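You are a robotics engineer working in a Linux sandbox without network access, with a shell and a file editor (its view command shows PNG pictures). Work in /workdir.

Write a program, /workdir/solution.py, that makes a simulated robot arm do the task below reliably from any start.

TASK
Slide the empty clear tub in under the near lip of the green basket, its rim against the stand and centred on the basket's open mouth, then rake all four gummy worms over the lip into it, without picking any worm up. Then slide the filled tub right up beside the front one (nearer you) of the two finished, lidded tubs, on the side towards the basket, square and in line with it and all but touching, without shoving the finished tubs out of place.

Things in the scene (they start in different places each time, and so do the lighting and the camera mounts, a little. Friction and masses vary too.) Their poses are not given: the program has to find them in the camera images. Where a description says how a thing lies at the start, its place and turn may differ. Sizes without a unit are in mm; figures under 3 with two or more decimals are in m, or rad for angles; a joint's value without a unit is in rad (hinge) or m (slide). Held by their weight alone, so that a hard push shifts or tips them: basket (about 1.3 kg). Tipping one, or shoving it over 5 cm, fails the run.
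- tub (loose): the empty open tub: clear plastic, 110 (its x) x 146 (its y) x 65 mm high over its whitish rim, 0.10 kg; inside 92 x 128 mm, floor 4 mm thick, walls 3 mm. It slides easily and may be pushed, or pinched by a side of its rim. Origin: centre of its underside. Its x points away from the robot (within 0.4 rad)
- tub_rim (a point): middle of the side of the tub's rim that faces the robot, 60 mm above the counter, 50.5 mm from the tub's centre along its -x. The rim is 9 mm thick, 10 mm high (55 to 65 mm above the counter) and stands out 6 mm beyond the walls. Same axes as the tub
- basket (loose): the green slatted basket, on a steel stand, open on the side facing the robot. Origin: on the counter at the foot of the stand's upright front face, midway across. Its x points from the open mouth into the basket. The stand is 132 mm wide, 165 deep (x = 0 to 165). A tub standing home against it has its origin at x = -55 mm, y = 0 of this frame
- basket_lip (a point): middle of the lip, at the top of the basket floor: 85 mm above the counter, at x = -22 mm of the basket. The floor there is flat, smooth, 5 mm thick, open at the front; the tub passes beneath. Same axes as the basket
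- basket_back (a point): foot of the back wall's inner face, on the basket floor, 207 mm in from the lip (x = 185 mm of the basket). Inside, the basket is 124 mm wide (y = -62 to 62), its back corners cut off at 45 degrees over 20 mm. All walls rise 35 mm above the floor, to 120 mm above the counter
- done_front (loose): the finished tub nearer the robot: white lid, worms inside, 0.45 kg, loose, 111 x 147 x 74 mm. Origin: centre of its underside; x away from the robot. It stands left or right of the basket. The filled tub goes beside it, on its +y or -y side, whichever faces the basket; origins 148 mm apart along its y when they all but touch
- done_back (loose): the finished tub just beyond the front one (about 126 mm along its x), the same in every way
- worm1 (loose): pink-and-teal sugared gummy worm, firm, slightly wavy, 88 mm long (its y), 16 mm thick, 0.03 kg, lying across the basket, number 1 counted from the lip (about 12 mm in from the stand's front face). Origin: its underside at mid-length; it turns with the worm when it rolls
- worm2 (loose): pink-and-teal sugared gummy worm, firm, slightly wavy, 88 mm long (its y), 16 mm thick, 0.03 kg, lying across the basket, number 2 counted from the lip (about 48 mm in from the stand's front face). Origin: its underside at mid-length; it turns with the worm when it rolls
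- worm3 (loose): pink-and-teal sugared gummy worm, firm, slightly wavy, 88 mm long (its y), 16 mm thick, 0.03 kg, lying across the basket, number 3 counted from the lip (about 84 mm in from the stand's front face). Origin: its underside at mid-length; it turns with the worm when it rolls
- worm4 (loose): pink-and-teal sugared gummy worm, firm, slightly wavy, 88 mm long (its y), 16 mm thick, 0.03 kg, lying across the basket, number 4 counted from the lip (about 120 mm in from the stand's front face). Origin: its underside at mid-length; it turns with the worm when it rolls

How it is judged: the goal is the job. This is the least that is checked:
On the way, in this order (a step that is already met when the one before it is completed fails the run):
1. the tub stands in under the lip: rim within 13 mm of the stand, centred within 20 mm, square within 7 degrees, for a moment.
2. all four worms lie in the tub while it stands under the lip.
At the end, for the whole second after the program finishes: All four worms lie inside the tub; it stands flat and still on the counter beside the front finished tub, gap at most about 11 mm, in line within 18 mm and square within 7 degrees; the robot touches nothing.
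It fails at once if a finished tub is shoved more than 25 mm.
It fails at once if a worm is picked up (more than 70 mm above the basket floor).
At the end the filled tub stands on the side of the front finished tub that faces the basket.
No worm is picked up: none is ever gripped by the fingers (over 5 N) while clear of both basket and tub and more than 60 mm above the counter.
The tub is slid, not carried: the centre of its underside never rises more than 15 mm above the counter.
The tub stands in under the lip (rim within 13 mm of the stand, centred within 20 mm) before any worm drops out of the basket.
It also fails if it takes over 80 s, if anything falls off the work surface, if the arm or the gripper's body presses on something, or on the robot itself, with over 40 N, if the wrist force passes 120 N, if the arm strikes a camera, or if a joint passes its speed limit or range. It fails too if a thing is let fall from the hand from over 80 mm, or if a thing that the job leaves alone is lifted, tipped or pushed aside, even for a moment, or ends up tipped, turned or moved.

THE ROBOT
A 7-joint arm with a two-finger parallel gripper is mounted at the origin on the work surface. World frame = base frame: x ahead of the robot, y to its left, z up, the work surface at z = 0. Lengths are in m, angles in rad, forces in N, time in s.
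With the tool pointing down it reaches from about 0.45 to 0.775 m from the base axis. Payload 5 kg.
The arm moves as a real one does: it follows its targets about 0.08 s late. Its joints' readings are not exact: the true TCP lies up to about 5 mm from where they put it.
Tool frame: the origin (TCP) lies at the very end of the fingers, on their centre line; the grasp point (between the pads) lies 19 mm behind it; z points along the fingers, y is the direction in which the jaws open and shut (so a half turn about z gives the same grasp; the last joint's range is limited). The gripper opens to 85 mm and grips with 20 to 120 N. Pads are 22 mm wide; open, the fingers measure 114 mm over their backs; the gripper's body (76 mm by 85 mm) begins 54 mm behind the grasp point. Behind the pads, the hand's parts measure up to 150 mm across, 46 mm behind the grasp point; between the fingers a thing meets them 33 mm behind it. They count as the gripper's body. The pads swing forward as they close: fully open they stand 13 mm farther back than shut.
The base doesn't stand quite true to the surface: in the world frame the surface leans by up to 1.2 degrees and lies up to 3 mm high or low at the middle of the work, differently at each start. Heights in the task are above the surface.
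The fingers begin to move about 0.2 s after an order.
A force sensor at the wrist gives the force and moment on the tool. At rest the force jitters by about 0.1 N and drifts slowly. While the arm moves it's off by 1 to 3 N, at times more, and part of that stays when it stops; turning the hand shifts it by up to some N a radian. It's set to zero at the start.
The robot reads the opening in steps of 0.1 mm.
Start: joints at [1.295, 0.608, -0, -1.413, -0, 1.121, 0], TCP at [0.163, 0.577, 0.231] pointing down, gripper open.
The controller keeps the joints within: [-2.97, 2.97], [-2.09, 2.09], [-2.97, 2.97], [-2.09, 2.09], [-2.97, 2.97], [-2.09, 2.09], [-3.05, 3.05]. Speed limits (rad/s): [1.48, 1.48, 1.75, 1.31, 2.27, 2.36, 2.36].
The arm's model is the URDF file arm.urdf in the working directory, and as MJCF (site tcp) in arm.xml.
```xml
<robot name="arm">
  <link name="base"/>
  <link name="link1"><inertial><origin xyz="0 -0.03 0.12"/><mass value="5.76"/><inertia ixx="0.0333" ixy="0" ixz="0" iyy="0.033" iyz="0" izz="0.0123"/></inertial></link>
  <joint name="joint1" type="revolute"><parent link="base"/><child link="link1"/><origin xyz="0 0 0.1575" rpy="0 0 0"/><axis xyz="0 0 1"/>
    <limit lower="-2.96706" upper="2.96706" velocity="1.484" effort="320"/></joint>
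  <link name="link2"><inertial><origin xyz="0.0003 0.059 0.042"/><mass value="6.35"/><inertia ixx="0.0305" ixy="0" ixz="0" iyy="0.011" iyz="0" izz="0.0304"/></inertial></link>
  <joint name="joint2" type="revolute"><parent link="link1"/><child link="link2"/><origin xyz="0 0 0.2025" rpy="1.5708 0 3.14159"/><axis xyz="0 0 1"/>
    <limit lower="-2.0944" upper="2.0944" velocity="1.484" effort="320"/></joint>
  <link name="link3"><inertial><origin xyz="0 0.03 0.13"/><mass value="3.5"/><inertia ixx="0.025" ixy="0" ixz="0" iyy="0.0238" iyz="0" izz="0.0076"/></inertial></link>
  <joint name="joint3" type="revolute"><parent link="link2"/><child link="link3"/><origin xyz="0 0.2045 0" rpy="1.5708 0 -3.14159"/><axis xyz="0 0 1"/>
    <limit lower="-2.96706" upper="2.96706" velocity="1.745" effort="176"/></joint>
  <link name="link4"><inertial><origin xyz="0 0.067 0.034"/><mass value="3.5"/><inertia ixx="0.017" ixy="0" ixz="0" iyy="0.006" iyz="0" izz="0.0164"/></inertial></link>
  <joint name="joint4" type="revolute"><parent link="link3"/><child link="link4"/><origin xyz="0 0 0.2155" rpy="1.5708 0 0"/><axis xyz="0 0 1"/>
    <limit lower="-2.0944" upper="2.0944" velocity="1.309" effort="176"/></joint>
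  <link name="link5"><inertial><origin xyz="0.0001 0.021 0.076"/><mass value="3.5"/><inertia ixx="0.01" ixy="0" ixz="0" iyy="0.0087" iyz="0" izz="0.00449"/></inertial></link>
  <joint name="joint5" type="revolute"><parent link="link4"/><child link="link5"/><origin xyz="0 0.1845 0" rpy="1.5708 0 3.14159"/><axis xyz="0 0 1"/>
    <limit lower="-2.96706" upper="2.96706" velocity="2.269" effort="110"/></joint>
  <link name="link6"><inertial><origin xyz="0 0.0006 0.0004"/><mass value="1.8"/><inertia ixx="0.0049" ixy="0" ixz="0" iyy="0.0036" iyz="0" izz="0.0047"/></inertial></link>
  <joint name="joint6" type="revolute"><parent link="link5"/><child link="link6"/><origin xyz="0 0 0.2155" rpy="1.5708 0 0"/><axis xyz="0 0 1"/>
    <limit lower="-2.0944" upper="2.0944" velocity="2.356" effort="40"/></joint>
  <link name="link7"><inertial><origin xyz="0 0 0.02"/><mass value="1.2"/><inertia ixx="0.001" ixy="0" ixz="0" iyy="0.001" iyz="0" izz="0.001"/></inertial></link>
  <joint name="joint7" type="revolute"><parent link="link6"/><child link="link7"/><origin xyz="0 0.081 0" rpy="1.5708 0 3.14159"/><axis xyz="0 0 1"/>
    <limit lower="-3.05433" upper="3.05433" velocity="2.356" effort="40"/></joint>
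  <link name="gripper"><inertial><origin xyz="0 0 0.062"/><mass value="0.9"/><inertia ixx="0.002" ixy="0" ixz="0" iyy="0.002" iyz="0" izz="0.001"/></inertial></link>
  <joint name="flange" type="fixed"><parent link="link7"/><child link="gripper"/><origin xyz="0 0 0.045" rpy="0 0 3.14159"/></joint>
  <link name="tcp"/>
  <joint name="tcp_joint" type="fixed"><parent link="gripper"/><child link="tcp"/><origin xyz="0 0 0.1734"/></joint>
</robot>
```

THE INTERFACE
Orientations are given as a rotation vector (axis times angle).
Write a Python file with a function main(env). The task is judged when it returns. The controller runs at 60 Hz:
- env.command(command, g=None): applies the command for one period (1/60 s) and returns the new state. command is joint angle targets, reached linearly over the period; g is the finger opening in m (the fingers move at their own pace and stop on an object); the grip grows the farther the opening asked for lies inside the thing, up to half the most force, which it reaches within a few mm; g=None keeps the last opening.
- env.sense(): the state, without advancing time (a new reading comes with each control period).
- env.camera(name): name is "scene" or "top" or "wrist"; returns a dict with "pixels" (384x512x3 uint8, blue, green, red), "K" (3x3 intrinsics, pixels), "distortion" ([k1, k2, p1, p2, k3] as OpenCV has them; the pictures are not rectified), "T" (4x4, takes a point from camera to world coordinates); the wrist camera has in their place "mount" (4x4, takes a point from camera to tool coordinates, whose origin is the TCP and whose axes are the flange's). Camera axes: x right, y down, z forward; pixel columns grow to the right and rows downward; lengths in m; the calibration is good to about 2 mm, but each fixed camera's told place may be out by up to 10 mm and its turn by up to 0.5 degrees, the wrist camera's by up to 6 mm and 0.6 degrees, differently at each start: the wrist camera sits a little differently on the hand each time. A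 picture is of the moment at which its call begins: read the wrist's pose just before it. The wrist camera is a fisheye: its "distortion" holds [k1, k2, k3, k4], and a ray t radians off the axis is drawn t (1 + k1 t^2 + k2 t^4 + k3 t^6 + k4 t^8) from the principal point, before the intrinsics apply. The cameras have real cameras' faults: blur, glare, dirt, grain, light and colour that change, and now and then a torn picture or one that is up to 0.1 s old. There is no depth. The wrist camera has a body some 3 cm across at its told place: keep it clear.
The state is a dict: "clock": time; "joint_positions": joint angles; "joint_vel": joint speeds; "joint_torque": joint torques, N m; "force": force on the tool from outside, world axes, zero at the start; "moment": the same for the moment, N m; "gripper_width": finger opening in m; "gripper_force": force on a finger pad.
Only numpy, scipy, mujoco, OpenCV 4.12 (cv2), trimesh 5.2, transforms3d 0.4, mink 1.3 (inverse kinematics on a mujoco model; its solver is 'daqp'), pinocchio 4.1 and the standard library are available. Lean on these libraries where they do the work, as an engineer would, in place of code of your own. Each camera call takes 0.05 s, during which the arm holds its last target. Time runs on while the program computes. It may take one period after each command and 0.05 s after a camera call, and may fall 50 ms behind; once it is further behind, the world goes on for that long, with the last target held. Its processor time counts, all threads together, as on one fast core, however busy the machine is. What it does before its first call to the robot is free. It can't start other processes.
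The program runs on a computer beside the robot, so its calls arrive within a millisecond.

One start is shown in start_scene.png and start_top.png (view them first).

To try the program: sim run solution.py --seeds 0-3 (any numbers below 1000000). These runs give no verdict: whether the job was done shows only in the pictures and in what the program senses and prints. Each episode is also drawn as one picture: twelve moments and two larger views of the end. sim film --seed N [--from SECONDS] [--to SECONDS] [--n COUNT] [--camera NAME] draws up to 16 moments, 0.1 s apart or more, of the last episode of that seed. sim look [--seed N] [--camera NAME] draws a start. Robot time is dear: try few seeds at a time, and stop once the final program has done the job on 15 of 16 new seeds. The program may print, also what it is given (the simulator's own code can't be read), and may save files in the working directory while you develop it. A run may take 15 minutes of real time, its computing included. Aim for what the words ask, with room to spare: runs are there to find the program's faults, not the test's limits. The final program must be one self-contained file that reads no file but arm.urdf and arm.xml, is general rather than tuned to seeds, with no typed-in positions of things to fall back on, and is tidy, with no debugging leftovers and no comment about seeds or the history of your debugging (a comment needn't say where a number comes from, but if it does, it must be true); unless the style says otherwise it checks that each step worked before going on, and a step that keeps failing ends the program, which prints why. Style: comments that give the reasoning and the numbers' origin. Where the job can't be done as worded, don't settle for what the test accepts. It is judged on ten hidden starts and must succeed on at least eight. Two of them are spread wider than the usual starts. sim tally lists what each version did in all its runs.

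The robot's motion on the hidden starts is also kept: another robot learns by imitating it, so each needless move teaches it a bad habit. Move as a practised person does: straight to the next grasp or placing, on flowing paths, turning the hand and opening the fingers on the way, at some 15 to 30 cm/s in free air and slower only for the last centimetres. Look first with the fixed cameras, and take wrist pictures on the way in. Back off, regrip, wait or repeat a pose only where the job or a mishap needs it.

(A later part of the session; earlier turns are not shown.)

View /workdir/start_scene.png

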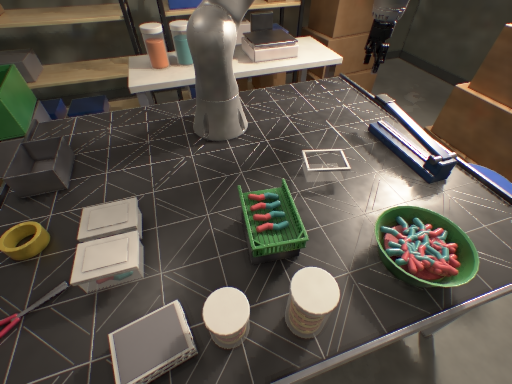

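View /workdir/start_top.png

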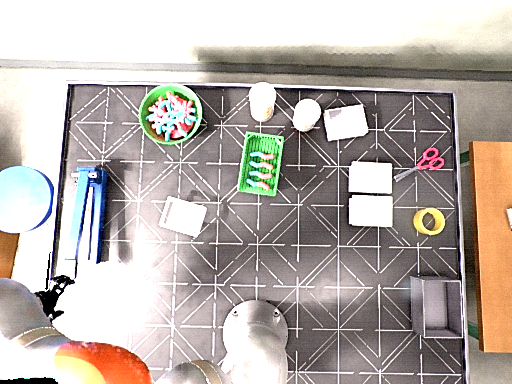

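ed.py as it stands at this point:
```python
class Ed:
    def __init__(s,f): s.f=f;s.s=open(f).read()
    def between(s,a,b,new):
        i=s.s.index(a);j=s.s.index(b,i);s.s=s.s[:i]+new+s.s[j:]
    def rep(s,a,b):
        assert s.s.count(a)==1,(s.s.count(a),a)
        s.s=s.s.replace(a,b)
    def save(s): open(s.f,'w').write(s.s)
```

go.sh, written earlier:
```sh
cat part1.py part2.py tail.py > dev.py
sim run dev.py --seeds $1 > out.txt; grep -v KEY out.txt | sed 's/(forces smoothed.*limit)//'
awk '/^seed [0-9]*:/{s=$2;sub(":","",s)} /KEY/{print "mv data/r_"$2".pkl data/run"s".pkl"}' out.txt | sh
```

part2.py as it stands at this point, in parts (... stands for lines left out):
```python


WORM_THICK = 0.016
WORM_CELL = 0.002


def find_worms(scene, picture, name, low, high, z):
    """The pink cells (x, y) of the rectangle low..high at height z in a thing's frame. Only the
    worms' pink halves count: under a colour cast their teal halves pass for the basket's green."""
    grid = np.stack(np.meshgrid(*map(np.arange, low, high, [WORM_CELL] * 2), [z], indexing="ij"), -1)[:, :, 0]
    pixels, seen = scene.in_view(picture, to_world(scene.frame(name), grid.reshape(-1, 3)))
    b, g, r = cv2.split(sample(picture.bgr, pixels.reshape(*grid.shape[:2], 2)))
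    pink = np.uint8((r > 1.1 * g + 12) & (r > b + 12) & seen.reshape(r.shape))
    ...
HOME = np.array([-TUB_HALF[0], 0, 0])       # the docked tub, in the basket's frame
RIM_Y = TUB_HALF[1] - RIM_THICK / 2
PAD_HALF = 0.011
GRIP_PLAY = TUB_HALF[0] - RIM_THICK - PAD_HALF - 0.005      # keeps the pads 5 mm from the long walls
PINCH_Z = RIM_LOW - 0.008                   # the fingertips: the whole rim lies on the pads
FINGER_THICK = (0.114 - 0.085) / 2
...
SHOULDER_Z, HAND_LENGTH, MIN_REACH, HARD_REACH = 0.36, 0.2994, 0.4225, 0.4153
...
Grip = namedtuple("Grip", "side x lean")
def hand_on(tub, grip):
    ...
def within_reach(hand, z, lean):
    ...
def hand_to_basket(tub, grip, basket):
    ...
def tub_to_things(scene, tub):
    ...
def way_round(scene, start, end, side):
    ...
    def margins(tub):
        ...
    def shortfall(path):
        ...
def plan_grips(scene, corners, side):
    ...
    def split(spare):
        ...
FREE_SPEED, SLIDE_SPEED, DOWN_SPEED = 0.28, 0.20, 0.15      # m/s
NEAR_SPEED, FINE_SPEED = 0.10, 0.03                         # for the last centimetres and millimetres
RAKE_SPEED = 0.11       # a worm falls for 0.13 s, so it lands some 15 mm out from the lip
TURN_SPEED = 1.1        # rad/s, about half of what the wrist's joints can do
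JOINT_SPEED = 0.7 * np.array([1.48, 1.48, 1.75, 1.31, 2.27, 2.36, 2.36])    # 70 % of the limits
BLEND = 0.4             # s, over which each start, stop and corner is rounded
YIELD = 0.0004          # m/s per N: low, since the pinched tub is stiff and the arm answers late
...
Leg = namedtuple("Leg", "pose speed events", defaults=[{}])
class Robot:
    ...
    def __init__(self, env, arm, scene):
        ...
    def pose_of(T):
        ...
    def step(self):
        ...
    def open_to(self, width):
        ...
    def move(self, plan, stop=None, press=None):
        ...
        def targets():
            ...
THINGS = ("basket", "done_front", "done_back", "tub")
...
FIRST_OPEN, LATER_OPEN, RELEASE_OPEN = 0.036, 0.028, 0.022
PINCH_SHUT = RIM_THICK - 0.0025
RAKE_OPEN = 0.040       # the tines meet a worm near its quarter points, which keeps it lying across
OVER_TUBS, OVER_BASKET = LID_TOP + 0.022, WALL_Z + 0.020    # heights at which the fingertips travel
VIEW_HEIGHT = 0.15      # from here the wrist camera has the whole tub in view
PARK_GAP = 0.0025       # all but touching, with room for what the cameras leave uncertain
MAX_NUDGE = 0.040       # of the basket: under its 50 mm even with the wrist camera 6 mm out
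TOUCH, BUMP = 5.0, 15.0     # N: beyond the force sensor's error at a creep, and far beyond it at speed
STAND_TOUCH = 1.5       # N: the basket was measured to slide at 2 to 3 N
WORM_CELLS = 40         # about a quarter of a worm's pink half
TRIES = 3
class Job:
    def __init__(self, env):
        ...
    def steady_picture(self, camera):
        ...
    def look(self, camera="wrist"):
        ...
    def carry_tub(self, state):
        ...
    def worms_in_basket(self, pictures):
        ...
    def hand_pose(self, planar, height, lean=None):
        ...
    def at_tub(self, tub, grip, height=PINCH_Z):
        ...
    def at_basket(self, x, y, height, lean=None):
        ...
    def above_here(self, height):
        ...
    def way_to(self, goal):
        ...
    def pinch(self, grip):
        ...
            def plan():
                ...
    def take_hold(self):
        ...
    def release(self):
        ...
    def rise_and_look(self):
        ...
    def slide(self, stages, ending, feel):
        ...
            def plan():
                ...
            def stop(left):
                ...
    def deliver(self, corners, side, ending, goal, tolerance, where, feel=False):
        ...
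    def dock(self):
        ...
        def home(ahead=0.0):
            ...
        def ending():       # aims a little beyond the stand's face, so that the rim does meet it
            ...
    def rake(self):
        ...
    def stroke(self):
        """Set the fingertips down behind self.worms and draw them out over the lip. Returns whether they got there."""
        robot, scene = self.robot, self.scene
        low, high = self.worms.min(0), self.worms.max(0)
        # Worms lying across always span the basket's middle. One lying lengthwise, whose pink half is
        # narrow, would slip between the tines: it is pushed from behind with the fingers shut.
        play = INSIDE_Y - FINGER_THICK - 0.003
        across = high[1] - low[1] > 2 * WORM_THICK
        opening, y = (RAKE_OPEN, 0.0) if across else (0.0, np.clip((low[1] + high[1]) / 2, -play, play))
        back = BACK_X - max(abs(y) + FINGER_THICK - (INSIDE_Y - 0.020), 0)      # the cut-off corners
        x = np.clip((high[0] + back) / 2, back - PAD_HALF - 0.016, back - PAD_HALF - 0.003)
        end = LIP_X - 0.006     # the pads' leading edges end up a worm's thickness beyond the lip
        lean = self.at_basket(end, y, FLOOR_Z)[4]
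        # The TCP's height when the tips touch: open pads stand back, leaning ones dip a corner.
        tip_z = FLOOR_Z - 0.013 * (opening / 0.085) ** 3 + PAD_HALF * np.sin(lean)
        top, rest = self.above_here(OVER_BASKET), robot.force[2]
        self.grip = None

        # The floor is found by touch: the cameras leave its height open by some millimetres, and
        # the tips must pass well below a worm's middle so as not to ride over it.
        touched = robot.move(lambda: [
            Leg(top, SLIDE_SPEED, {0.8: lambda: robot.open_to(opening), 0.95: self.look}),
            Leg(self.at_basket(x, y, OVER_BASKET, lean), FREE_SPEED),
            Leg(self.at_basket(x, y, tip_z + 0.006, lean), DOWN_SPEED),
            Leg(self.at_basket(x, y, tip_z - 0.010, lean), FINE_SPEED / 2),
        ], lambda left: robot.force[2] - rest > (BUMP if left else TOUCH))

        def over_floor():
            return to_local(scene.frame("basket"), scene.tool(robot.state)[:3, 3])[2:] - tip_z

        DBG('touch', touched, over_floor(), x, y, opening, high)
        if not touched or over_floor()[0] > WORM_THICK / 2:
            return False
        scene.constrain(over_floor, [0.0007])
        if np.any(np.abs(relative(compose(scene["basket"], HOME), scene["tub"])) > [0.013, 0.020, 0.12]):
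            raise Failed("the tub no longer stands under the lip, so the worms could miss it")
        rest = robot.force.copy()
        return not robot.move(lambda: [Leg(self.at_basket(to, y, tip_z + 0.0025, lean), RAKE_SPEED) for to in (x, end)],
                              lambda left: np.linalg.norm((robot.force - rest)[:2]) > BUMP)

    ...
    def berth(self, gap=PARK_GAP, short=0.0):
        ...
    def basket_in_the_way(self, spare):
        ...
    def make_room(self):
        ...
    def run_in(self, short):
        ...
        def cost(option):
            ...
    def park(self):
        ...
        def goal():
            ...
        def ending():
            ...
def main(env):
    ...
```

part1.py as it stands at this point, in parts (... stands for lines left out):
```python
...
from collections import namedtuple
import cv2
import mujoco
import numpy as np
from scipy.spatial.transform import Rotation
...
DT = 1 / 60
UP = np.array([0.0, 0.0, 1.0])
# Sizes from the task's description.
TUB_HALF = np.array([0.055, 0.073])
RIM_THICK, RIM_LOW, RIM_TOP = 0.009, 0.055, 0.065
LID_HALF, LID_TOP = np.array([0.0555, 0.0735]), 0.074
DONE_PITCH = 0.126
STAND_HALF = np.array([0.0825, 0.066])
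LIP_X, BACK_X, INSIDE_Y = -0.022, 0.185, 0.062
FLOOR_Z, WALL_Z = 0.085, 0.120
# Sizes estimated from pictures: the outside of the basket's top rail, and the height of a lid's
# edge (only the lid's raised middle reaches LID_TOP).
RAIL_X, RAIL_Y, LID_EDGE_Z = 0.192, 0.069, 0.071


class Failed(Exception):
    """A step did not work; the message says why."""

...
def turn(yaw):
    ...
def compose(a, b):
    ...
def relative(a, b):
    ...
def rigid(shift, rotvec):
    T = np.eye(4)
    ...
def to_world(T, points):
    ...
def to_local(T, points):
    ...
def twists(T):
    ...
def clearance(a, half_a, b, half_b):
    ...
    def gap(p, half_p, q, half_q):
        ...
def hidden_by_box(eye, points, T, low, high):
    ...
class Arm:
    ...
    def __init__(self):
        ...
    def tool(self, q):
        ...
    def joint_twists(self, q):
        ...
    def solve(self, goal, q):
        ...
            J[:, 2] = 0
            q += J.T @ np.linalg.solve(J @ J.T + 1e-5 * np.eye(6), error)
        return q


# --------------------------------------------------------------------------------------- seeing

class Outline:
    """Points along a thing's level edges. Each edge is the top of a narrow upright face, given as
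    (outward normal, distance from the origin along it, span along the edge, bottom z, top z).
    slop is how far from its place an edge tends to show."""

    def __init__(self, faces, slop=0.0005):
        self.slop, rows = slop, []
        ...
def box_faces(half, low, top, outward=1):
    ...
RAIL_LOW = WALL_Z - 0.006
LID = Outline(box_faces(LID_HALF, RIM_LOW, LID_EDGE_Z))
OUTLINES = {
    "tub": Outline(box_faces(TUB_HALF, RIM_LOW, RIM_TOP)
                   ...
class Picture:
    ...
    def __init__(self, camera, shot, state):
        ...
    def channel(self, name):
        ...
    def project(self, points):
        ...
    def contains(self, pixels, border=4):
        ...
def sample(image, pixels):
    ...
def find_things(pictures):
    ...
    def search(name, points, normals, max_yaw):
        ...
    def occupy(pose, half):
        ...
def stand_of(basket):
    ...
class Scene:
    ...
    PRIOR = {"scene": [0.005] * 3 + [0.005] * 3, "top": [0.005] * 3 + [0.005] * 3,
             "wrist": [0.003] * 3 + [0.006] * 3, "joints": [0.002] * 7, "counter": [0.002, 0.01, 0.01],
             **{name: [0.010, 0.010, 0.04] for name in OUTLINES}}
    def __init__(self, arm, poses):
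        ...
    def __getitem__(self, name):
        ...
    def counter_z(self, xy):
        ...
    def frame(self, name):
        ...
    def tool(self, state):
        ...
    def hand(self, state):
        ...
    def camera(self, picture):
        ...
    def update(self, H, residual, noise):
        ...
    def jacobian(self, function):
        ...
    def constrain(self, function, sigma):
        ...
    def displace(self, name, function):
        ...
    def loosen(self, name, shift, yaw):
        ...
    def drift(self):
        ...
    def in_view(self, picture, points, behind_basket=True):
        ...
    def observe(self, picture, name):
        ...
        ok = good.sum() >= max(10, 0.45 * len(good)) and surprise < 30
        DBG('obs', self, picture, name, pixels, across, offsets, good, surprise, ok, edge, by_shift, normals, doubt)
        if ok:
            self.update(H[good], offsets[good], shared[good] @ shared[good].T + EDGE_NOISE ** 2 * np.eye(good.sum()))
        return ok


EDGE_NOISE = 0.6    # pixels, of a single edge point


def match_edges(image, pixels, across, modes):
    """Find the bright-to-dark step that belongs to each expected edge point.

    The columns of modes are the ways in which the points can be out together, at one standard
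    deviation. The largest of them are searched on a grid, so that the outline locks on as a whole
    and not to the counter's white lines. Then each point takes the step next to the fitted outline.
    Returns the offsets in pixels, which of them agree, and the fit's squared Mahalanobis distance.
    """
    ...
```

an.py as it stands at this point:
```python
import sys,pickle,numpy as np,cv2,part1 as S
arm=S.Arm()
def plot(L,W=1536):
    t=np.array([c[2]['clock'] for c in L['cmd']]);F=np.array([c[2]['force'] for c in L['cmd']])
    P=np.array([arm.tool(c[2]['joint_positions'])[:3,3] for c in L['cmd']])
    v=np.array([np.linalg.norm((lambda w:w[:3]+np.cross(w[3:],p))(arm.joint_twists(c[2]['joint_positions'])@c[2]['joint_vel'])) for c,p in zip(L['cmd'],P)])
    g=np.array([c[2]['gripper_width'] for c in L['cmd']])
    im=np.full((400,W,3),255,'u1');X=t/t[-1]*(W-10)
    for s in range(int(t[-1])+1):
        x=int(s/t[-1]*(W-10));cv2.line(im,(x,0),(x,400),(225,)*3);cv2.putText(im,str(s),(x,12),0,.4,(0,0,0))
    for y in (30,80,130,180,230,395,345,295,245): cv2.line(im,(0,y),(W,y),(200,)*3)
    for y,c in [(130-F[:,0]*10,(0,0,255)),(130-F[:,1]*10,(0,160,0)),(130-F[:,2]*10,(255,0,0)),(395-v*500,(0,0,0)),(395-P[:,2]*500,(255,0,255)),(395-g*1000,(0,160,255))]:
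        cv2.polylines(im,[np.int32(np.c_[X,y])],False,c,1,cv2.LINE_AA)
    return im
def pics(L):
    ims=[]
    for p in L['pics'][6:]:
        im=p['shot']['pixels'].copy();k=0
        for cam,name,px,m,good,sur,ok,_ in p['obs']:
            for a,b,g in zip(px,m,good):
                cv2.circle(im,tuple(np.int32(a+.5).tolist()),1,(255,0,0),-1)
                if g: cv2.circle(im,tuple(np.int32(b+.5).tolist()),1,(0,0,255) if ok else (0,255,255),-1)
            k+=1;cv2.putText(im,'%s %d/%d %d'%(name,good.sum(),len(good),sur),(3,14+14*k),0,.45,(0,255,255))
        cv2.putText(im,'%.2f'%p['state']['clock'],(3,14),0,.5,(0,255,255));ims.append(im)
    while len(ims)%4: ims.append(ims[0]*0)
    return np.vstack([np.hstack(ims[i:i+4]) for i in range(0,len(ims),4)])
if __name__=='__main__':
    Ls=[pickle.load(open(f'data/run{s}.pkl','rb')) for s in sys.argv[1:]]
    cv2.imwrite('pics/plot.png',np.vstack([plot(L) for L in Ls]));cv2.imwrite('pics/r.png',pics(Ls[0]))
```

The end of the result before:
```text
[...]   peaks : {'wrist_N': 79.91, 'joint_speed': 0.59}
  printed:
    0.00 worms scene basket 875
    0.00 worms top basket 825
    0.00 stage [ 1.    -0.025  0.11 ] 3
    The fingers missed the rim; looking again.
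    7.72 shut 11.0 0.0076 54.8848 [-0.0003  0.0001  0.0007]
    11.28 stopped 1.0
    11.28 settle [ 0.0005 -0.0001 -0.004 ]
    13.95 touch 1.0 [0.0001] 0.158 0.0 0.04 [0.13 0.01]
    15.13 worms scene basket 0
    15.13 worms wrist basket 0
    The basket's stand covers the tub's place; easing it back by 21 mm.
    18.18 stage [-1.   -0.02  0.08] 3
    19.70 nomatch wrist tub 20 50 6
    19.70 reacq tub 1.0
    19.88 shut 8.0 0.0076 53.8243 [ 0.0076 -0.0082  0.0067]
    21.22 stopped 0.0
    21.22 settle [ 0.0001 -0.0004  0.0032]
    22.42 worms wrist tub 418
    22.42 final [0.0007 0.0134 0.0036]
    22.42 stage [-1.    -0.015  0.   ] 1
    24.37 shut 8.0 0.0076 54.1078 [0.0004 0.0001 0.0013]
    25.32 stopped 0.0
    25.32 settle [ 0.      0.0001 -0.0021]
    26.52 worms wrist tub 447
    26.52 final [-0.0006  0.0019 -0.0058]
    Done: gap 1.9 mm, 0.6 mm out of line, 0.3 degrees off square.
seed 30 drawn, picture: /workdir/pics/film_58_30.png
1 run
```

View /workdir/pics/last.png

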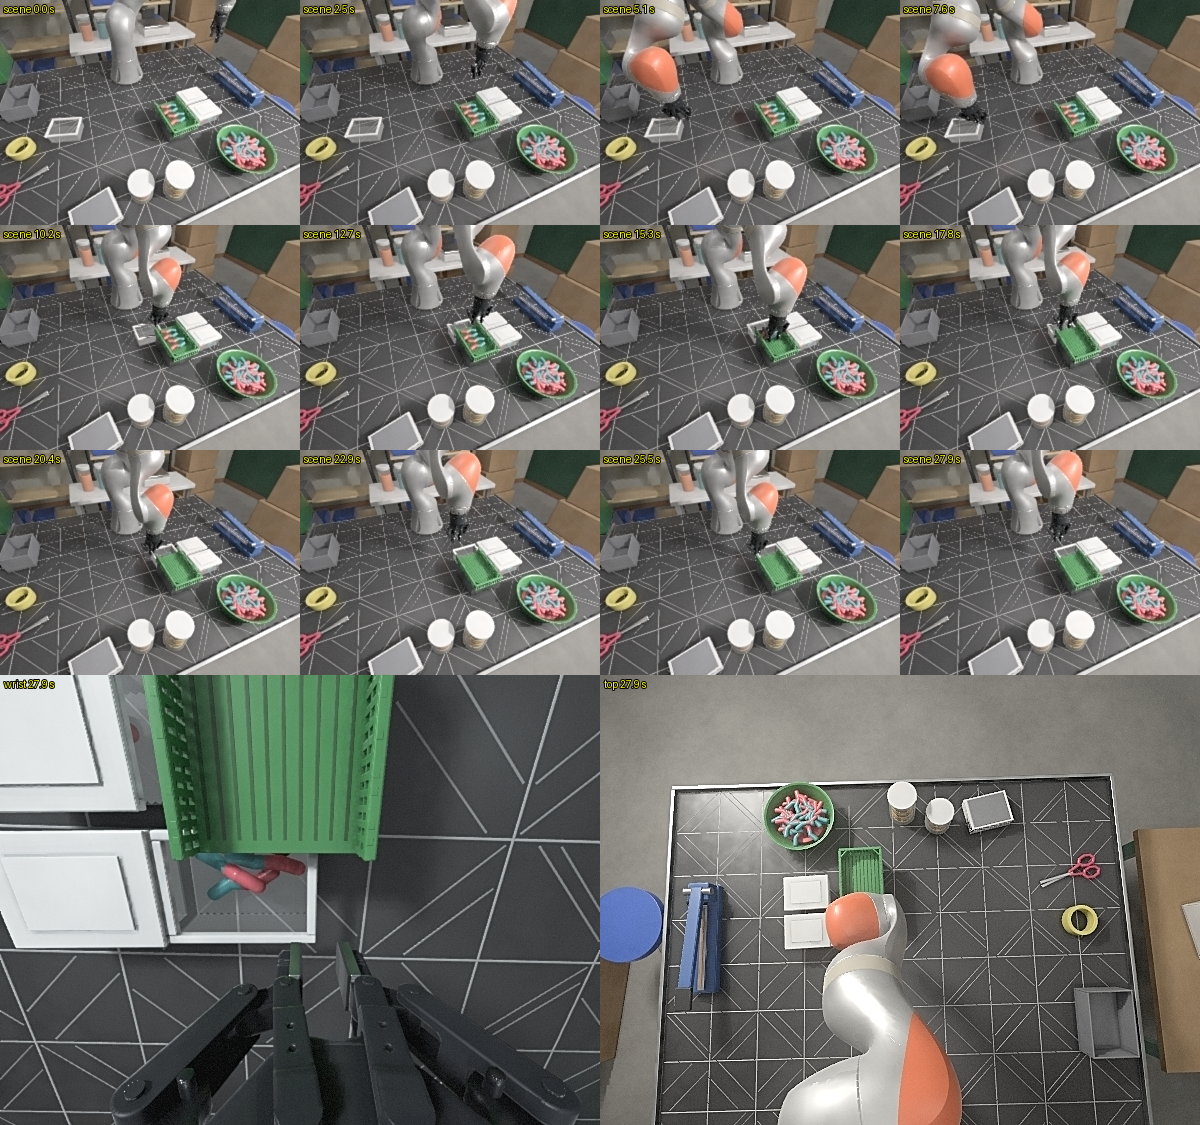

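```bash
cd /workdir; cat >> tail.py <<'E'

_n={'stroke':0}
_ab=Job.at_basket; _st=Job.stroke
def st(s):
    _n['stroke']+=1
    if _n['stroke']>1: return _st(s)
    Job.at_basket=lambda s,x,y,*a:_ab(s,max(x,.045),y+.022,*a)
    _st(s); Job.at_basket=_ab
    legs=[Leg(s.at_basket(*p),.15) for p in [(.045,0,.14),(-.05,0,.14),(-.05,0,.088),(-.034,0,.088)]]
    s.robot.move(lambda:legs); return True
Job.stroke=st
E
sh go.sh 21; cp tail0.py tail.py; sim film --seed 21 --from 11 --to 19.5 --n 16 --camera wrist | tee o2.txt; cp $(grep -o '/workdir/pics/.*png' o2.txt) pics/last.png
```

View /workdir/pics/last.png

```text
seed 21: ran (25.27 s, 0.23 s of it while the program computed)
  peaks : {'wrist_N': 13.77, 'joint_speed': 0.71}
  printed:
    0.00 worms scene basket 761
    0.00 worms top basket 755
    0.00 stage [ 1.   -0.02  0.  ] 3
    5.40 shut 11.0 0.0076 55.3159 [-0.0007  0.002   0.003 ]
    8.02 stopped 1.0
    8.02 settle [ 0.0003 -0.0002 -0.0015]
    10.78 touch 1.0 [-0.0011] 0.1585 0.0 0.04 [0.132 0.008]
    14.13 worms scene basket 453
    14.13 worms wrist basket 462
    16.32 touch 1.0 [-0.0002] 0.158 0.0 0.04 [0.04  0.006]
    18.43 worms scene basket 0
    18.43 worms wrist basket 0
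    18.43 stage [-1.   -0.02  0.  ] 3
    20.08 shut 8.0 0.0076 55.0482 [-0.0005 -0.001   0.0029]
    22.67 stopped 0.0
    22.67 settle [ 0.0002 -0.0003  0.0004]
    23.87 worms wrist tub 802
    23.87 final [0.0011 0.0038 0.0023]
    Done: gap 3.8 mm, 1.1 mm out of line, 0.1 degrees off square.
seed 21 drawn, picture: /workdir/pics/film_59_21.png
1 run
picture: /workdir/pics/part_0_21.png
```

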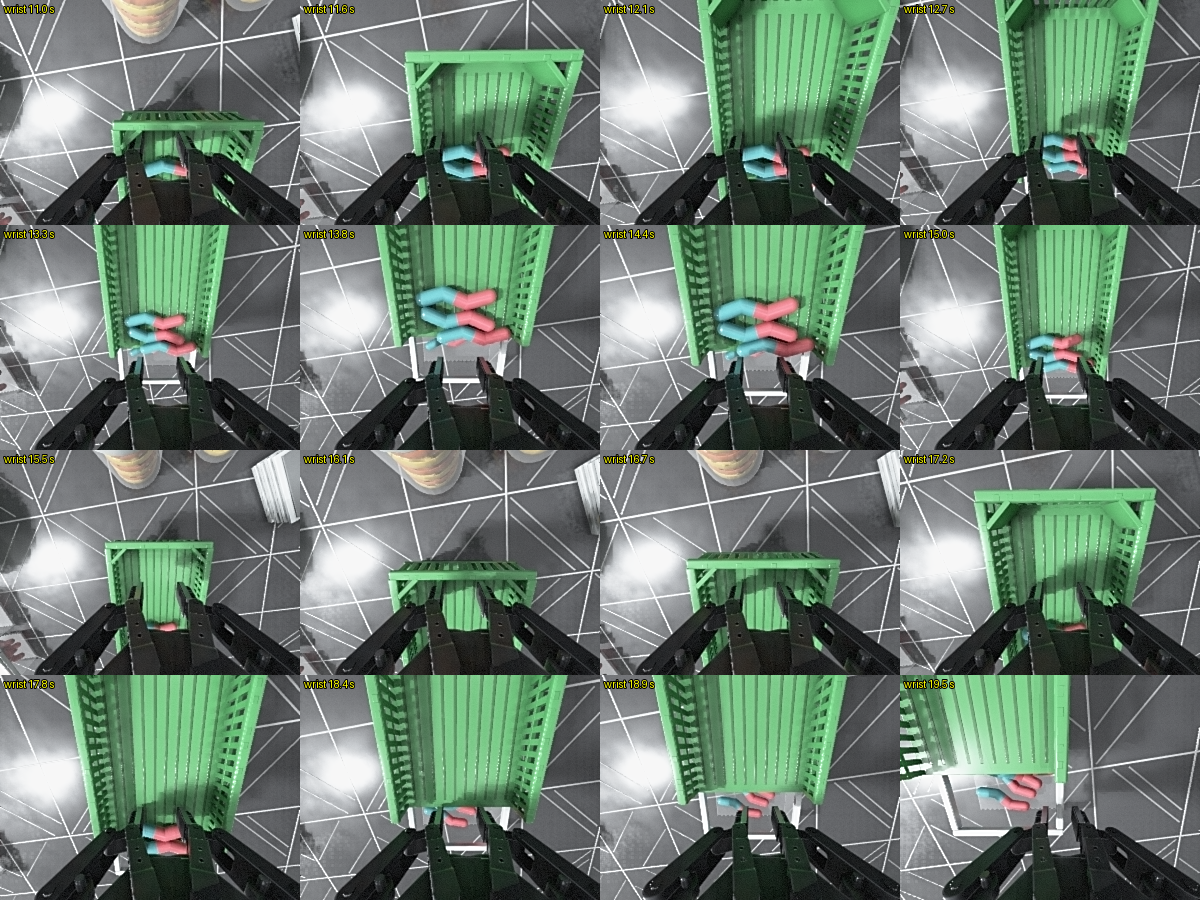

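```bash
cd /workdir; python - <<'E'
from ed import Ed
e=Ed('part2.py')
e.rep('''        x = np.clip((high[0] + back) / 2, back - PAD_HALF - 0.016, back - PAD_HALF - 0.003)
''','''        # Half way between worms and back wall, or just behind where an unseen teal half could reach.
        x = np.clip((high[0] + back) / 2, back - PAD_HALF - 0.016, back - PAD_HALF - 0.003)
        x = min(x, high[0] + WORM_LENGTH / 2 + PAD_HALF + 0.010)
''')
e.rep("WORM_THICK = 0.016\nWORM_CELL = 0.002\n\n\n","")
e.save()
e=Ed('part1.py')
e.rep("FLOOR_Z, WALL_Z = 0.085, 0.120\n","FLOOR_Z, WALL_Z = 0.085, 0.120\nWORM_LENGTH, WORM_THICK = 0.088, 0.016\n")
e.rep("EDGE_NOISE = 0.6    # pixels, of a single edge point\n\n\n","")
e.rep("class Outline:","EDGE_NOISE = 0.6    # pixels, of a single edge point\nWORM_CELL = 0.002   # side of the cells in which worms are looked for\n\n\nclass Outline:")
e.save()
import pickle,numpy as np
for s in (0,2,5,11,22,38):
    L=pickle.load(open(f'data/run{s}.pkl','rb'));print(s,max(c[2]['gripper_force'] for c in L['cmd'] if c[1]==.04))
E
cat part1.py part2.py | grep -v "DBG(" > solution.py; awk 'length>120{print FILENAME": "FNR}' solution.py; wc -l solution.py; sed -n '/planning$/,$p' solution.py
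```

```text
0 11.347370221992605
2 13.245854011674965
5 15.41589792133891
11 11.57641124445945
22 15.693534789606929
38 10.132974219110906
solution.py: 1052
1099 solution.py
# ------------------------------------------------------------------------------------- planning

HOME = np.array([-TUB_HALF[0], 0, 0])       # the docked tub, in the basket's frame
RIM_Y = TUB_HALF[1] - RIM_THICK / 2
PAD_HALF = 0.011
GRIP_PLAY = TUB_HALF[0] - RIM_THICK - PAD_HALF - 0.005      # keeps the pads 5 mm from the long walls
PINCH_Z = RIM_LOW - 0.008                   # the fingertips: the whole rim lies on the pads
FINGER_THICK = (0.114 - 0.085) / 2
# From arm.xml: the shoulder's height, the way from the wrist's centre to the TCP, and the way from
# shoulder to wrist with the elbow bent to 2.06 rad (for planning) and to 2.08 rad (never passed).
SHOULDER_Z, HAND_LENGTH, MIN_REACH, HARD_REACH = 0.36, 0.2994, 0.4225, 0.4153

# A pinch on the tub's +y or -y side (1 or -1), at x along that side, with the hand's lean.
Grip = namedtuple("Grip", "side x lean")


def hand_on(tub, grip):
    return compose(tub, np.stack(np.broadcast_arrays(grip.x, grip.side * RIM_Y, 0.0), -1))


def within_reach(hand, z, lean):
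    """Whether the wrist is far enough from the shoulder. Leaning the hand carries it outward."""
    out = HAND_LENGTH * np.sin(lean)
    x, y = hand[..., 0] + out * np.cos(hand[..., 2]), hand[..., 1] + out * np.sin(hand[..., 2])
    return x ** 2 + y ** 2 + (z + HAND_LENGTH * np.cos(lean) - SHOULDER_Z) ** 2 > MIN_REACH ** 2


def hand_to_basket(tub, grip, basket):
    """Gap between the pinching hand and the basket's walls. Their top is just level with where the
    hand's body (76 x 85 mm) begins; the knuckles below it are about half as thick but 150 mm across."""
    middle = compose(basket, np.array([(LIP_X + RAIL_X) / 2, 0, 0]))
    overhang = (WALL_Z - PINCH_Z) * np.tan(grip.lean)
    return np.minimum(*(clearance(hand_on(tub, grip), (x / np.cos(grip.lean) + overhang, y),
                                  middle, ((RAIL_X - LIP_X) / 2, RAIL_Y))
                        for x, y in ((0.038, 0.043), (0.022, 0.075))))


def tub_to_things(scene, tub):
    return np.minimum.reduce([clearance(tub, TUB_HALF, stand_of(scene["basket"]), STAND_HALF),
                              clearance(tub, TUB_HALF, scene["done_front"], LID_HALF),
                              clearance(tub, TUB_HALF, scene["done_back"], LID_HALF)])


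def way_round(scene, start, end, side):
    """No via pose if the tub can slide straight, or else the one that best trades length for room.
    The hand should also come no nearer the base than it does at the ends, to spare a change of grip."""
    grip = Grip(side, -0.02, 0)

    def margins(tub):
        return np.stack([tub_to_things(scene, tub), hand_to_basket(tub, grip, scene["basket"]),
                         np.linalg.norm(hand_on(tub, grip)[..., :2], axis=-1)], -1)

    def shortfall(path):
        return np.maximum(wanted - margins(path).min(0), 0) @ [1, 1, 0.2]

    # 18 mm of room, as rounding a corner at sliding speed cuts it by up to 8 mm.
    wanted = np.minimum.reduce([margins(start), margins(end), [0.018, 0.018, 0.40]]) - [0.001, 0.001, 0.005]
    if shortfall(np.linspace(start, end, 40)) == 0:
        return []
    low, high = np.minimum(start, end), np.maximum(start, end)
    vias = np.stack(np.meshgrid(np.linspace(low[0] - 0.05, high[0], 14), np.linspace(low[1], high[1], 18),
                                [(start[2] + end[2]) / 2, end[2]]), -1).reshape(-1, 3)
    length = sum(np.linalg.norm((vias - pose)[:, :2], axis=1) for pose in (start, end))
    paths = np.concatenate([np.linspace(start, vias, 20), np.linspace(vias, end, 20)])
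    return [vias[np.argmin(length + 20 * shortfall(paths))]]


def plan_grips(scene, corners, side):
    """Split the tub's path into stages of (grip, corners to pass): as few as can be, usually one.

    Near the base the hand must lean or pinch farther forward; at the basket it may do only a little
    of either. Each stage takes the grip that gets farthest, and of those the most upright and central.
    """
    legs = [np.linspace(a, b, 20)[1:] for a, b in zip(corners, corners[1:])]
    path = np.vstack([corners[0], *legs])
    corner_at = range(0, len(path), len(legs[0]))
    x, lean = (a.reshape(-1, 1) for a in np.meshgrid(np.linspace(-GRIP_PLAY, GRIP_PLAY, 13), np.arange(0, 0.5, 0.01)))
    grips = Grip(side, x, lean)
    # Leaning over 0.32 rad brings the wrist camera, some 80 mm ahead of the body, down near the walls.
    room = hand_to_basket(path, grips, scene["basket"]) - 0.08 * (lean > 0.32)
    reached = within_reach(hand_on(path, grips), PINCH_Z, lean)

    def split(spare):
        stages, here = [], 0
        while here < len(path) - 1:
            run = np.cumprod((reached & (room > spare))[:, here:], axis=1).sum(1)
            awkward = (lean + 2 * np.abs(x))[:, 0] + 10 * np.maximum(0.012 - room[:, here:].min(1), 0)
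            best = np.lexsort((awkward, -run))[0]
            if run[best] < 2:
                return None
            there = here + run[best] - 1
            stages.append((Grip(side, x[best, 0], lean[best, 0]),
                           [path[i] for i in corner_at if here < i < there] + [path[there]]))
            here = there
        return stages

    stages = split(0.003) or split(0.0)
    if not stages:
        raise Failed("the tub's path lies too close to the base for the arm to reach")
    return stages


# --------------------------------------------------------------------------------------- moving

FREE_SPEED, SLIDE_SPEED, DOWN_SPEED = 0.28, 0.20, 0.15      # m/s
NEAR_SPEED, FINE_SPEED = 0.07, 0.03                         # for the last centimetres and millimetres
RAKE_SPEED = 0.11       # a worm falls for 0.13 s, so it lands some 15 mm out from the lip
TURN_SPEED = 1.1        # rad/s, about half of what the wrist's joints can do
JOINT_SPEED = 0.7 * np.array([1.48, 1.48, 1.75, 1.31, 2.27, 2.36, 2.36])    # 70 % of the limits
BLEND = 0.4             # s, over which each start, stop and corner is rounded
YIELD = 0.0004          # m/s per N: low, since the pinched tub is stiff and the arm answers late

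# A straight piece of a path: the hand's pose at its end, the speed, and optionally things to do on
# the way, as {share of the piece covered: function}.
Leg = namedtuple("Leg", "pose speed events", defaults=[{}])


class Robot:
    """Flowing moves of the hand. self.pose is the commanded pose as the joints' readings put it."""

    def __init__(self, env, arm, scene):
        self.env, self.arm, self.scene = env, arm, scene
        self.state = env.sense()
        self.q = np.array(self.state["joint_positions"])
        self.pose = self.pose_of(arm.tool(self.q))
        self.opening = None
        self.slope = np.zeros(2)                        # the counter's, as far as the hand has taken it up
        self.force = np.array(self.state["force"])      # lightly smoothed

    @staticmethod
    def pose_of(T):
        return np.array([*T[:3, 3], np.arctan2(T[0, 1], -T[1, 1]), -np.arcsin(T[2, 0])])

    def step(self):
        """Command self.pose for one period. Returns the share of JOINT_SPEED that this took."""
        x, y, z, yaw, lean = self.pose
        goal = rigid([x, y, z], [self.slope[1], -self.slope[0], 0])
        goal[:3, :3] = goal[:3, :3] @ Rotation.from_euler("ZYX", [yaw, lean, np.pi]).as_matrix()
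        # Late corrections may bring the wrist nearer than planned; a trace more lean makes up for it.
        wrist = goal[:3, 3] - HAND_LENGTH * goal[:3, 2] - SHOULDER_Z * UP
        lack = max(HARD_REACH - np.linalg.norm(wrist), 0)
        goal = goal @ rigid([0, 0, 0], [0, -1.2 * lack / HAND_LENGTH, 0])
        before, self.q = self.q, self.arm.solve(goal, self.q)
        if np.any(np.abs(self.q) > self.arm.model.jnt_range[:, 1] - 0.006):
            raise Failed("the path leaves the joints' range")
        self.state = self.env.command(self.q, self.opening)
        self.force += 0.4 * (self.state["force"] - self.force)
        return np.max(np.abs(self.q - before) / DT / JOINT_SPEED)

    def open_to(self, width):
        self.opening = width

    def move(self, plan, stop=None, press=None):
        """Follow plan()'s legs with rounded corners. Returns whether stop(legs left) cut it short.

        plan is asked again after each event, and the path drifts over to the new answer. With press,
        the hand keeps to the counter's slope and yields so as to feel that upward force.
        """
        def targets():
            poses = np.array([leg.pose for leg in plan()])
            read = self.arm.tool(self.state["joint_positions"])
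            poses[:, :4] -= (self.pose_of(self.scene.tool(self.state)) - self.pose_of(read))[:4]
            return np.vstack([start, poses])

        start, legs = self.pose.copy(), plan()
        wanted = targets()
        # Leaning swings the whole forearm, so it goes at half the speed of turning.
        spans = [max(np.linalg.norm(d[:3]) / leg.speed, abs(d[3]) / TURN_SPEED, 2 * abs(d[4]) / TURN_SPEED, DT)
                 for d, leg in zip(np.diff(wanted, axis=0), legs)]
        times = np.append(0, np.cumsum(spans))
        events = sorted(((times[i] + share * spans[i] + BLEND / 2, action) for i, leg in enumerate(legs)
                         for share, action in leg.events.items()), key=lambda event: event[0])
        # The polyline, run at constant speeds, is averaged over a Hann window in time.
        lags, window = np.linspace(0, BLEND, 25), np.hanning(25) / np.hanning(25).sum()
        corners, halfway, t, pace = wanted.copy(), wanted.copy(), 0.0, 1.0
        while t < times[-1] + BLEND or np.abs(corners - wanted)[-1, :2].max() > 0.0003:
            t += pace * DT
            while events and events[0][0] <= t:
                events.pop(0)[1]()
                wanted = targets()
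            halfway += 0.2 * (wanted - halfway)
            corners += 0.2 * (halfway - corners)
            pose = np.array([np.interp(t - lags, times, column) @ window for column in corners.T])
            if press is None:
                self.slope += 0.05 * (self.scene["counter"][1:] - self.slope)
            else:
                rise = self.scene["counter"][1:] @ (pose - self.pose)[:2]
                pose[2] = self.pose[2] + rise + YIELD * np.clip(self.force[2] - press, -4, 20) * DT
            self.pose = pose
            pace = min(1.0, pace + 0.02, pace / max(self.step(), 1e-3))
            if stop and stop(np.sum(times[1:-1] > t - BLEND / 2)):
                # The arm lags, so the target is taken back to where the arm has got.
                self.pose[:3] = self.arm.tool(self.state["joint_positions"])[:3, 3]
                self.step()
                return True
        return False


# -------------------------------------------------------------------------------------- the job

THINGS = ("basket", "done_front", "done_back", "tub")
# The fingers come down wide the first time, when the wrist camera's place is still in doubt, and
# narrower later, when there are worms to keep clear of.
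FIRST_OPEN, LATER_OPEN, RELEASE_OPEN = 0.036, 0.028, 0.022
PINCH_SHUT = RIM_THICK - 0.0025
RAKE_OPEN = 0.040       # the tines meet a worm near its quarter points, which keeps it lying across
OVER_TUBS, OVER_BASKET = LID_TOP + 0.022, WALL_Z + 0.020    # heights at which the fingertips travel
VIEW_HEIGHT = 0.15      # from here the wrist camera has the whole tub in view
PARK_GAP = 0.0025       # all but touching, with room for what the cameras leave uncertain
MAX_NUDGE = 0.040       # of the basket: under its 50 mm even with the wrist camera 6 mm out
TOUCH, BUMP = 5.0, 15.0     # N: beyond the force sensor's error at a creep, and far beyond it at speed
STAND_TOUCH = 1.5       # N: the basket was measured to slide at 2 to 3 N
WORM_CELLS = 40         # about a quarter of a worm's pink half
TRIES = 3


class Job:
    def __init__(self, env):
        self.env, arm = env, Arm()
        pictures = [self.steady_picture(camera) for camera in ("scene", "top")]
        self.scene = Scene(arm, find_things(pictures))
        matched = [[self.scene.observe(picture, name) for name in THINGS] for picture in pictures]
        for name, ok in zip(THINGS, np.any(matched, 0)):
            if not ok:
                raise Failed(f"the outline of {name} fits neither fixed camera's picture")
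        self.worms = self.worms_in_basket(pictures)
        if len(self.worms) < WORM_CELLS:
            raise Failed("no worms are to be seen in the basket")
        self.robot = Robot(env, arm, self.scene)
        # The side of the front finished tub that faces the basket: 1 for its +y, -1 for its -y.
        self.side = np.sign(relative(self.scene["done_front"], stand_of(self.scene["basket"]))[1])
        self.seen = set()           # the things that look() has found since this was last emptied
        self.grip = None            # set while the fingers are astride the rim
        self.held_at = None         # while they pinch it: the state that the tub's estimate belongs to
        self.free_force = None      # the force reading just before they shut

    # Looking

    def steady_picture(self, camera):
        """The median of three shots, which drops a torn one and some of the grain."""
        shots = [self.env.camera(camera) for _ in range(3)]
        pixels = np.median([shot["pixels"] for shot in shots], 0)
        return Picture(camera, {**shots[0], "pixels": pixels}, self.env.sense())

    def look(self, camera="wrist"):
        """Take a picture and refine the scene with it. This holds the arm up for 0.05 s, so it is
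        done where the hand is slow anyway."""
        state = self.env.sense()
        picture = Picture(camera, self.env.camera(camera), state)
        self.carry_tub(state)
        self.scene.drift()
        self.seen |= {name for name in THINGS if self.scene.observe(picture, name)}
        return picture

    def carry_tub(self, state):
        """Move a pinched tub's estimate along with the hand, allowing for a little slip."""
        scene, before = self.scene, self.held_at
        if before is not None:
            scene.displace("tub", lambda: compose(scene.hand(state), relative(scene.hand(before), scene["tub"])))
            scene.loosen("tub", 0.0005, 0.006)
            self.held_at = state

    def worms_in_basket(self, pictures):
        """The cells of the basket's floor on which any of the pictures shows a worm. The first
        10 mm are left out, as there the cameras look past the lip into the tub."""
        low, high = (LIP_X + 0.010, -INSIDE_Y), (BACK_X, INSIDE_Y)
        return np.unique(np.vstack([
            find_worms(self.scene, picture, "basket", low, high, FLOOR_Z + WORM_THICK / 2)
            for picture in pictures]), axis=0)

    # Poses of the hand

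    def hand_pose(self, planar, height, lean=None):
        """The hand at a height over the counter; unless told, it leans only as far as it must."""
< truncated lines 283-324 >
...just move along the rim
                    return [arrive]
                return way + [Leg(self.at_tub(scene["tub"], grip, hover), FREE_SPEED),
                              Leg(self.at_tub(scene["tub"], grip, RIM_TOP + 0.012), DOWN_SPEED, {0.25: self.look}),
                              arrive]

            robot.open_to(opening if self.grip is None else RELEASE_OPEN)
            rest = robot.force[2]
            landed_on_something = robot.move(plan, lambda left: left < 2 and robot.force[2] - rest > 2 * TOUCH)
            self.grip = grip
            if not landed_on_something and self.take_hold():
                return
            print("The fingers missed the rim; looking again.")
            self.release()
            scene.loosen("tub", 0.008, 0.06)
            self.rise_and_look()
            grip = grip._replace(x=grip.x - 0.004 * np.sign(grip.x))        # farther from the long wall
        raise Failed("the fingers do not get hold of the tub's rim")

    def take_hold(self):
        """Wait for the shutting fingers. Returns whether they stop on something as thick as the rim."""
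        robot, scene = self.robot, self.scene
        self.free_force = robot.force.copy()
        self.look()
        widths = []
        while len(widths) < 60:
            robot.step()
            widths.append(robot.state["gripper_width"])
            if len(widths) > 3 and np.ptp(widths[-3:]) < 0.0003 and robot.state["gripper_force"] > 5:
                break
        if abs(widths[-1] - RIM_THICK) > 0.003 or robot.state["gripper_force"] < 5:
            return False
        # The pads have drawn the rim into their middle and squared it.
        scene.loosen("tub", 0.004, 0.03)
        scene.constrain(lambda: relative(scene.hand(robot.state), hand_on(scene["tub"], self.grip))[1:],
                        [0.0007, 0.01])
        self.held_at = robot.state
        self.look()
        return True

    def release(self):
        self.carry_tub(self.robot.state)
        self.held_at = None
        self.scene.loosen("tub", 0.001, 0.01)
        self.robot.open_to(RELEASE_OPEN)
        for _ in range(60):
            self.robot.step()
            if self.robot.state["gripper_width"] > RIM_THICK + 0.002:
                return
        raise Failed("the fingers do not open")

    def rise_and_look(self):
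        top = self.above_here(VIEW_HEIGHT)
        self.robot.move(lambda: [Leg(top, SLIDE_SPEED)])
        self.grip = None
        return self.look()

    def slide(self, stages, ending, feel):
        """Slide the tub through plan_grips' stages, pressing it down by 1 N so that it stays on the
        counter, and keep hold of it at the end.

        ending() gives the path's last two poses by the latest estimates. The piece between them is
        taken slowly, under the eyes of the wrist and scene cameras (the arm hides it from the top
        one); with feel, it ends as soon as the tub's front meets something.
        """
        robot, scene = self.robot, self.scene
        for index, (grip, corners) in enumerate(stages):
            last = index == len(stages) - 1
            if self.held_at is None:
                self.pinch(grip)
            forces = []

            def plan():
                hold = relative(scene["tub"], scene.hand(self.held_at))     # as seen, not as planned
                tubs = (corners[:-2] + ending())[-len(corners):] if last else corners
                legs = [Leg(self.hand_pose(compose(tub, hold), PINCH_Z, grip.lean), SLIDE_SPEED) for tub in tubs]
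                if last:
                    legs[-1] = Leg(legs[-1].pose, FINE_SPEED, {0.25: self.look, 0.3: lambda: self.look("scene")})
                return legs

            def stop(left):
                # The sensor's error wanders, so a touch is told by the change over the last 0.2 s.
                forces.append(turn(-robot.pose[3]) @ (robot.force - self.free_force)[:2])
                if feel and last and np.linalg.norm(plan()[-1].pose[:2] - scene.hand(robot.state)[:2]) < 0.004:
                    return forces[-12:][0][0] - forces[-1][0] > STAND_TOUCH
                return np.linalg.norm(forces[-1]) > BUMP

            stopped = robot.move(plan, stop, press=self.free_force[2] + 1.0)
            if not last:
                if stopped:
                    raise Failed("the tub ran into something on its way")
                self.release()

    def deliver(self, corners, side, ending, goal, tolerance, where, feel=False):
        """Slide the tub along the corners, check it against goal(), touch it up if need be, and let go."""
        stages = plan_grips(self.scene, corners, side)
        for _ in range(TRIES):
            self.slide(stages, ending, feel)
            if feel:
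                self.scene.loosen("basket", 0.0005, 0.003)
            self.look()
            error = relative(goal(), self.scene["tub"])
            if np.all(np.abs(error) < tolerance):
                return self.release()
            stages = [(self.grip, ending()[-1:])]
        raise Failed(f"the tub does not come to stand {where}: it is out by {np.round(error, 3)}")

    # Step 1: the tub goes in under the lip

    def dock(self):
        scene = self.scene

        def home(ahead=0.0):
            return compose(scene["basket"], HOME + [ahead, 0, 0])

        def ending():       # aims a little beyond the stand's face, so that the rim does meet it
            return [home(-0.015), home(0.001)]

        # Pull the tub by the side that leads, for whatever stands beyond the other side is unknown.
        # Push it only if that leaves no room for the hand at the basket or for a finger at the end.
        tub = scene["tub"]
        pull = Grip(np.sign(relative(tub, home())[1]), -0.02, 0)
        fingers = (0.025, RELEASE_OPEN / 2 + FINGER_THICK)
        room = min(clearance(hand_on(home(), pull), fingers, scene[name], LID_HALF)
                   for name in ("done_front", "done_back"))
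        side = pull.side if room > 0.003 and hand_to_basket(tub, pull, scene["basket"]) > 0.015 else -pull.side
        corners = [tub] + way_round(scene, tub, ending()[0], side) + ending()
        self.deliver(corners, side, ending, home, [0.004, 0.006, 0.05], "under the lip", feel=True)

    # Step 2: the worms go over the lip

    def rake(self):
        """One stroke from behind the hindmost worm sweeps up all four; more only for stragglers."""
        scene = self.scene
        for _ in range(1 + TRIES):
            if self.stroke():
                scene.loosen("tub", 0.002, 0.02)
                scene.loosen("basket", 0.0005, 0.003)
                pictures = [self.look("scene"), self.look()]
            else:
                print("The rake caught on something; looking again.")
                scene.loosen("basket", 0.004, 0.03)
                scene.loosen("tub", 0.004, 0.03)
                pictures = [self.rise_and_look(), self.look("scene")]
            self.worms = self.worms_in_basket(pictures)
            if len(self.worms) < WORM_CELLS:
                return
        raise Failed("worms stay in the basket")

    def stroke(self):
        """Set the fingertips down behind self.worms and draw them out over the lip. Returns whether they got there."""
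        robot, scene = self.robot, self.scene
        low, high = self.worms.min(0), self.worms.max(0)
        # Worms lying across always span the basket's middle. One lying lengthwise, whose pink half is
        # narrow, would slip between the tines: it is pushed from behind with the fingers shut.
        play = INSIDE_Y - FINGER_THICK - 0.003
        across = high[1] - low[1] > 2 * WORM_THICK
        opening, y = (RAKE_OPEN, 0.0) if across else (0.0, np.clip((low[1] + high[1]) / 2, -play, play))
        back = BACK_X - max(abs(y) + FINGER_THICK - (INSIDE_Y - 0.020), 0)      # the cut-off corners
        # Half way between worms and back wall, or just behind where an unseen teal half could reach.
        x = np.clip((high[0] + back) / 2, back - PAD_HALF - 0.016, back - PAD_HALF - 0.003)
        x = min(x, high[0] + WORM_LENGTH / 2 + PAD_HALF + 0.010)
        end = LIP_X - 0.006     # the pads' leading edges end up a worm's thickness beyond the lip
        lean = self.at_basket(end, y, FLOOR_Z)[4]
        # The TCP's height when the tips touch: open pads stand back, leaning ones dip a corner.
        tip_z = FLOOR_Z - 0.013 * (opening / 0.085) ** 3 + PAD_HALF * np.sin(lean)
        top, rest = self.above_here(OVER_BASKET), robot.force[2]
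        self.grip = None

        # The floor is found by touch: the cameras leave its height open by some millimetres, and
        # the tips must pass well below a worm's middle so as not to ride over it.
        touched = robot.move(lambda: [
            Leg(top, SLIDE_SPEED, {0.8: lambda: robot.open_to(opening), 0.95: self.look}),
            Leg(self.at_basket(x, y, OVER_BASKET, lean), FREE_SPEED),
            Leg(self.at_basket(x, y, tip_z + 0.006, lean), DOWN_SPEED),
            Leg(self.at_basket(x, y, tip_z - 0.010, lean), FINE_SPEED / 2),
        ], lambda left: robot.force[2] - rest > (BUMP if left else TOUCH))

        def over_floor():
            return to_local(scene.frame("basket"), scene.tool(robot.state)[:3, 3])[2:] - tip_z

        if not touched or over_floor()[0] > WORM_THICK / 2:
            return False
        scene.constrain(over_floor, [0.0007])
        if np.any(np.abs(relative(compose(scene["basket"], HOME), scene["tub"])) > [0.013, 0.020, 0.12]):
            raise Failed("the tub no longer stands under the lip, so the worms could miss it")
        rest = robot.force.copy()
        return not robot.move(lambda: [Leg(self.at_basket(to, y, tip_z + 0.0025, lean), RAKE_SPEED) for to in (x, end)],
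                              lambda left: np.linalg.norm((robot.force - rest)[:2]) > BUMP)

    # Step 3: the tub goes beside the finished ones

    def berth(self, gap=PARK_GAP, short=0.0):
        """The tub's pose beside the front finished tub, or short of being in line with it."""
        return compose(self.scene["done_front"], np.array([-short, self.side * (LID_HALF[1] + TUB_HALF[1] + gap), 0]))

    def basket_in_the_way(self, spare):
        """How much farther back the basket would have to stand to leave tub and hand this much room."""
        shifts = np.arange(0, 0.15, 0.001)
        baskets = compose(self.scene["basket"], shifts[:, None] * [1, 0, 0])
        room = np.minimum(clearance(self.berth(), TUB_HALF, stand_of(baskets), STAND_HALF),
                          hand_to_basket(self.berth(), Grip(self.side, -GRIP_PLAY, 0), baskets))
        return shifts[np.argmax(room > spare)]

    def make_room(self):
        """Where the stand covers part of the berth, the tub cannot get in line unless the basket gives
        way. The rake ends in front of the lip, so from there both tines ease it straight back."""
        scene, robot = self.scene, self.robot
        if not self.basket_in_the_way(0.002):
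            return
        shift = min(self.basket_in_the_way(0.006), MAX_NUDGE)
        print(f"The basket's stand covers the tub's place; easing it back by {1000 * shift:.0f} mm.")
        height = (RIM_TOP + FLOOR_Z) / 2 - 0.001        # under the lip's edge, over the tub's rim
        lean = self.at_basket(LIP_X - PAD_HALF - 0.012, 0, height)[4]
        contact = LIP_X - PAD_HALF - (FLOOR_Z - height) * np.tan(lean)
        legs = [Leg(self.at_basket(contact - 0.009, 0, FLOOR_Z + 0.003, lean), NEAR_SPEED),
                Leg(self.at_basket(contact - 0.009, 0, height, lean), NEAR_SPEED),
                Leg(self.at_basket(contact + shift, 0, height, lean), 1.5 * FINE_SPEED)]
        robot.open_to(RAKE_OPEN)
        rest = robot.force.copy()
        robot.move(lambda: legs, lambda left: np.linalg.norm(robot.force - rest) > BUMP)
        moved = np.clip(relative(scene["basket"], scene.hand(robot.state))[0] - contact, 0, shift)
        scene.displace("basket", lambda: compose(scene["basket"], np.array([moved, 0, 0])))
        scene.loosen("basket", 0.004, 0.04)
        self.look("scene")
        self.look()

    def run_in(self, short):
        """Where the slow last piece begins, as berth()'s arguments: 20 mm to the side if there is room,
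        or else far enough in front to have passed the stand's corner."""
        basket = self.scene["basket"]

        def cost(option):
            path = np.linspace(self.berth(*option), self.berth(PARK_GAP, short), 12)
            room = np.minimum(clearance(path, TUB_HALF, stand_of(basket), STAND_HALF),
                              hand_to_basket(path, Grip(self.side, -GRIP_PLAY, 0), basket)).clip(max=0.012)
            return option[1] - option[0] - 8 * room[0] - 20 * room.min()

        return min(((gap, short + more) for gap in (0.008, 0.014, 0.020) for more in np.arange(0, 0.08, 0.005)), key=cost)

    def park(self):
        scene = self.scene
        self.make_room()
        short = self.basket_in_the_way(0.001)
        if short:
            print(f"The basket may not be moved farther, which keeps the tub {1000 * short:.0f} mm out of line.")
        gap, behind = self.run_in(short)

        def goal():
            return self.berth(PARK_GAP, short)

        def ending():
            return [self.berth(gap, behind), goal()]

        # Pinched by the side away from the finished tub, as no finger fits between the two.
        out = compose(scene["tub"], np.array([min(tub_to_things(scene, scene["tub"]) - 0.012, 0), 0, 0]))
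        corners = [scene["tub"], out] + way_round(scene, out, ending()[0], self.side) + ending()
        for _ in range(TRIES):
            self.deliver(corners, self.side, ending, goal, [0.005, 0.0025, 0.03], "beside the finished tub")
            # Only from above does the wrist camera see both tubs at once.
            scene.loosen("done_front", 0.002, 0.01)
            self.seen.clear()
            pictures = [self.rise_and_look(), self.look("scene")]
            if not self.seen >= {"tub", "done_front"}:
                raise Failed("the cameras do not show the tub beside the finished one")
            if all(len(find_worms(scene, picture, "tub", -TUB_HALF, TUB_HALF, WORM_THICK)) < WORM_CELLS
                   for picture in pictures):
                raise Failed("no worms are to be seen in the tub")
            error = relative(goal(), scene["tub"])
            if np.all(np.abs(error) < [0.009, 0.0045, 0.06]):
                x, y, yaw = relative(self.berth(0), scene["tub"])
                print(f"Done: gap {1000 * y * self.side:.1f} mm, {1000 * abs(x):.1f} mm out of line, "
                      f"{np.degrees(abs(yaw)):.1f} degrees off square.")
                return
            corners = [scene["tub"], goal()]
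        raise Failed(f"the tub does not stay beside the finished tub: it is out by {np.round(error, 3)}")


def main(env):
    try:
        job = Job(env)
        job.dock()
        job.rake()
        job.park()
    except Failed as failure:
        print(f"Stopped: {failure}.")
```

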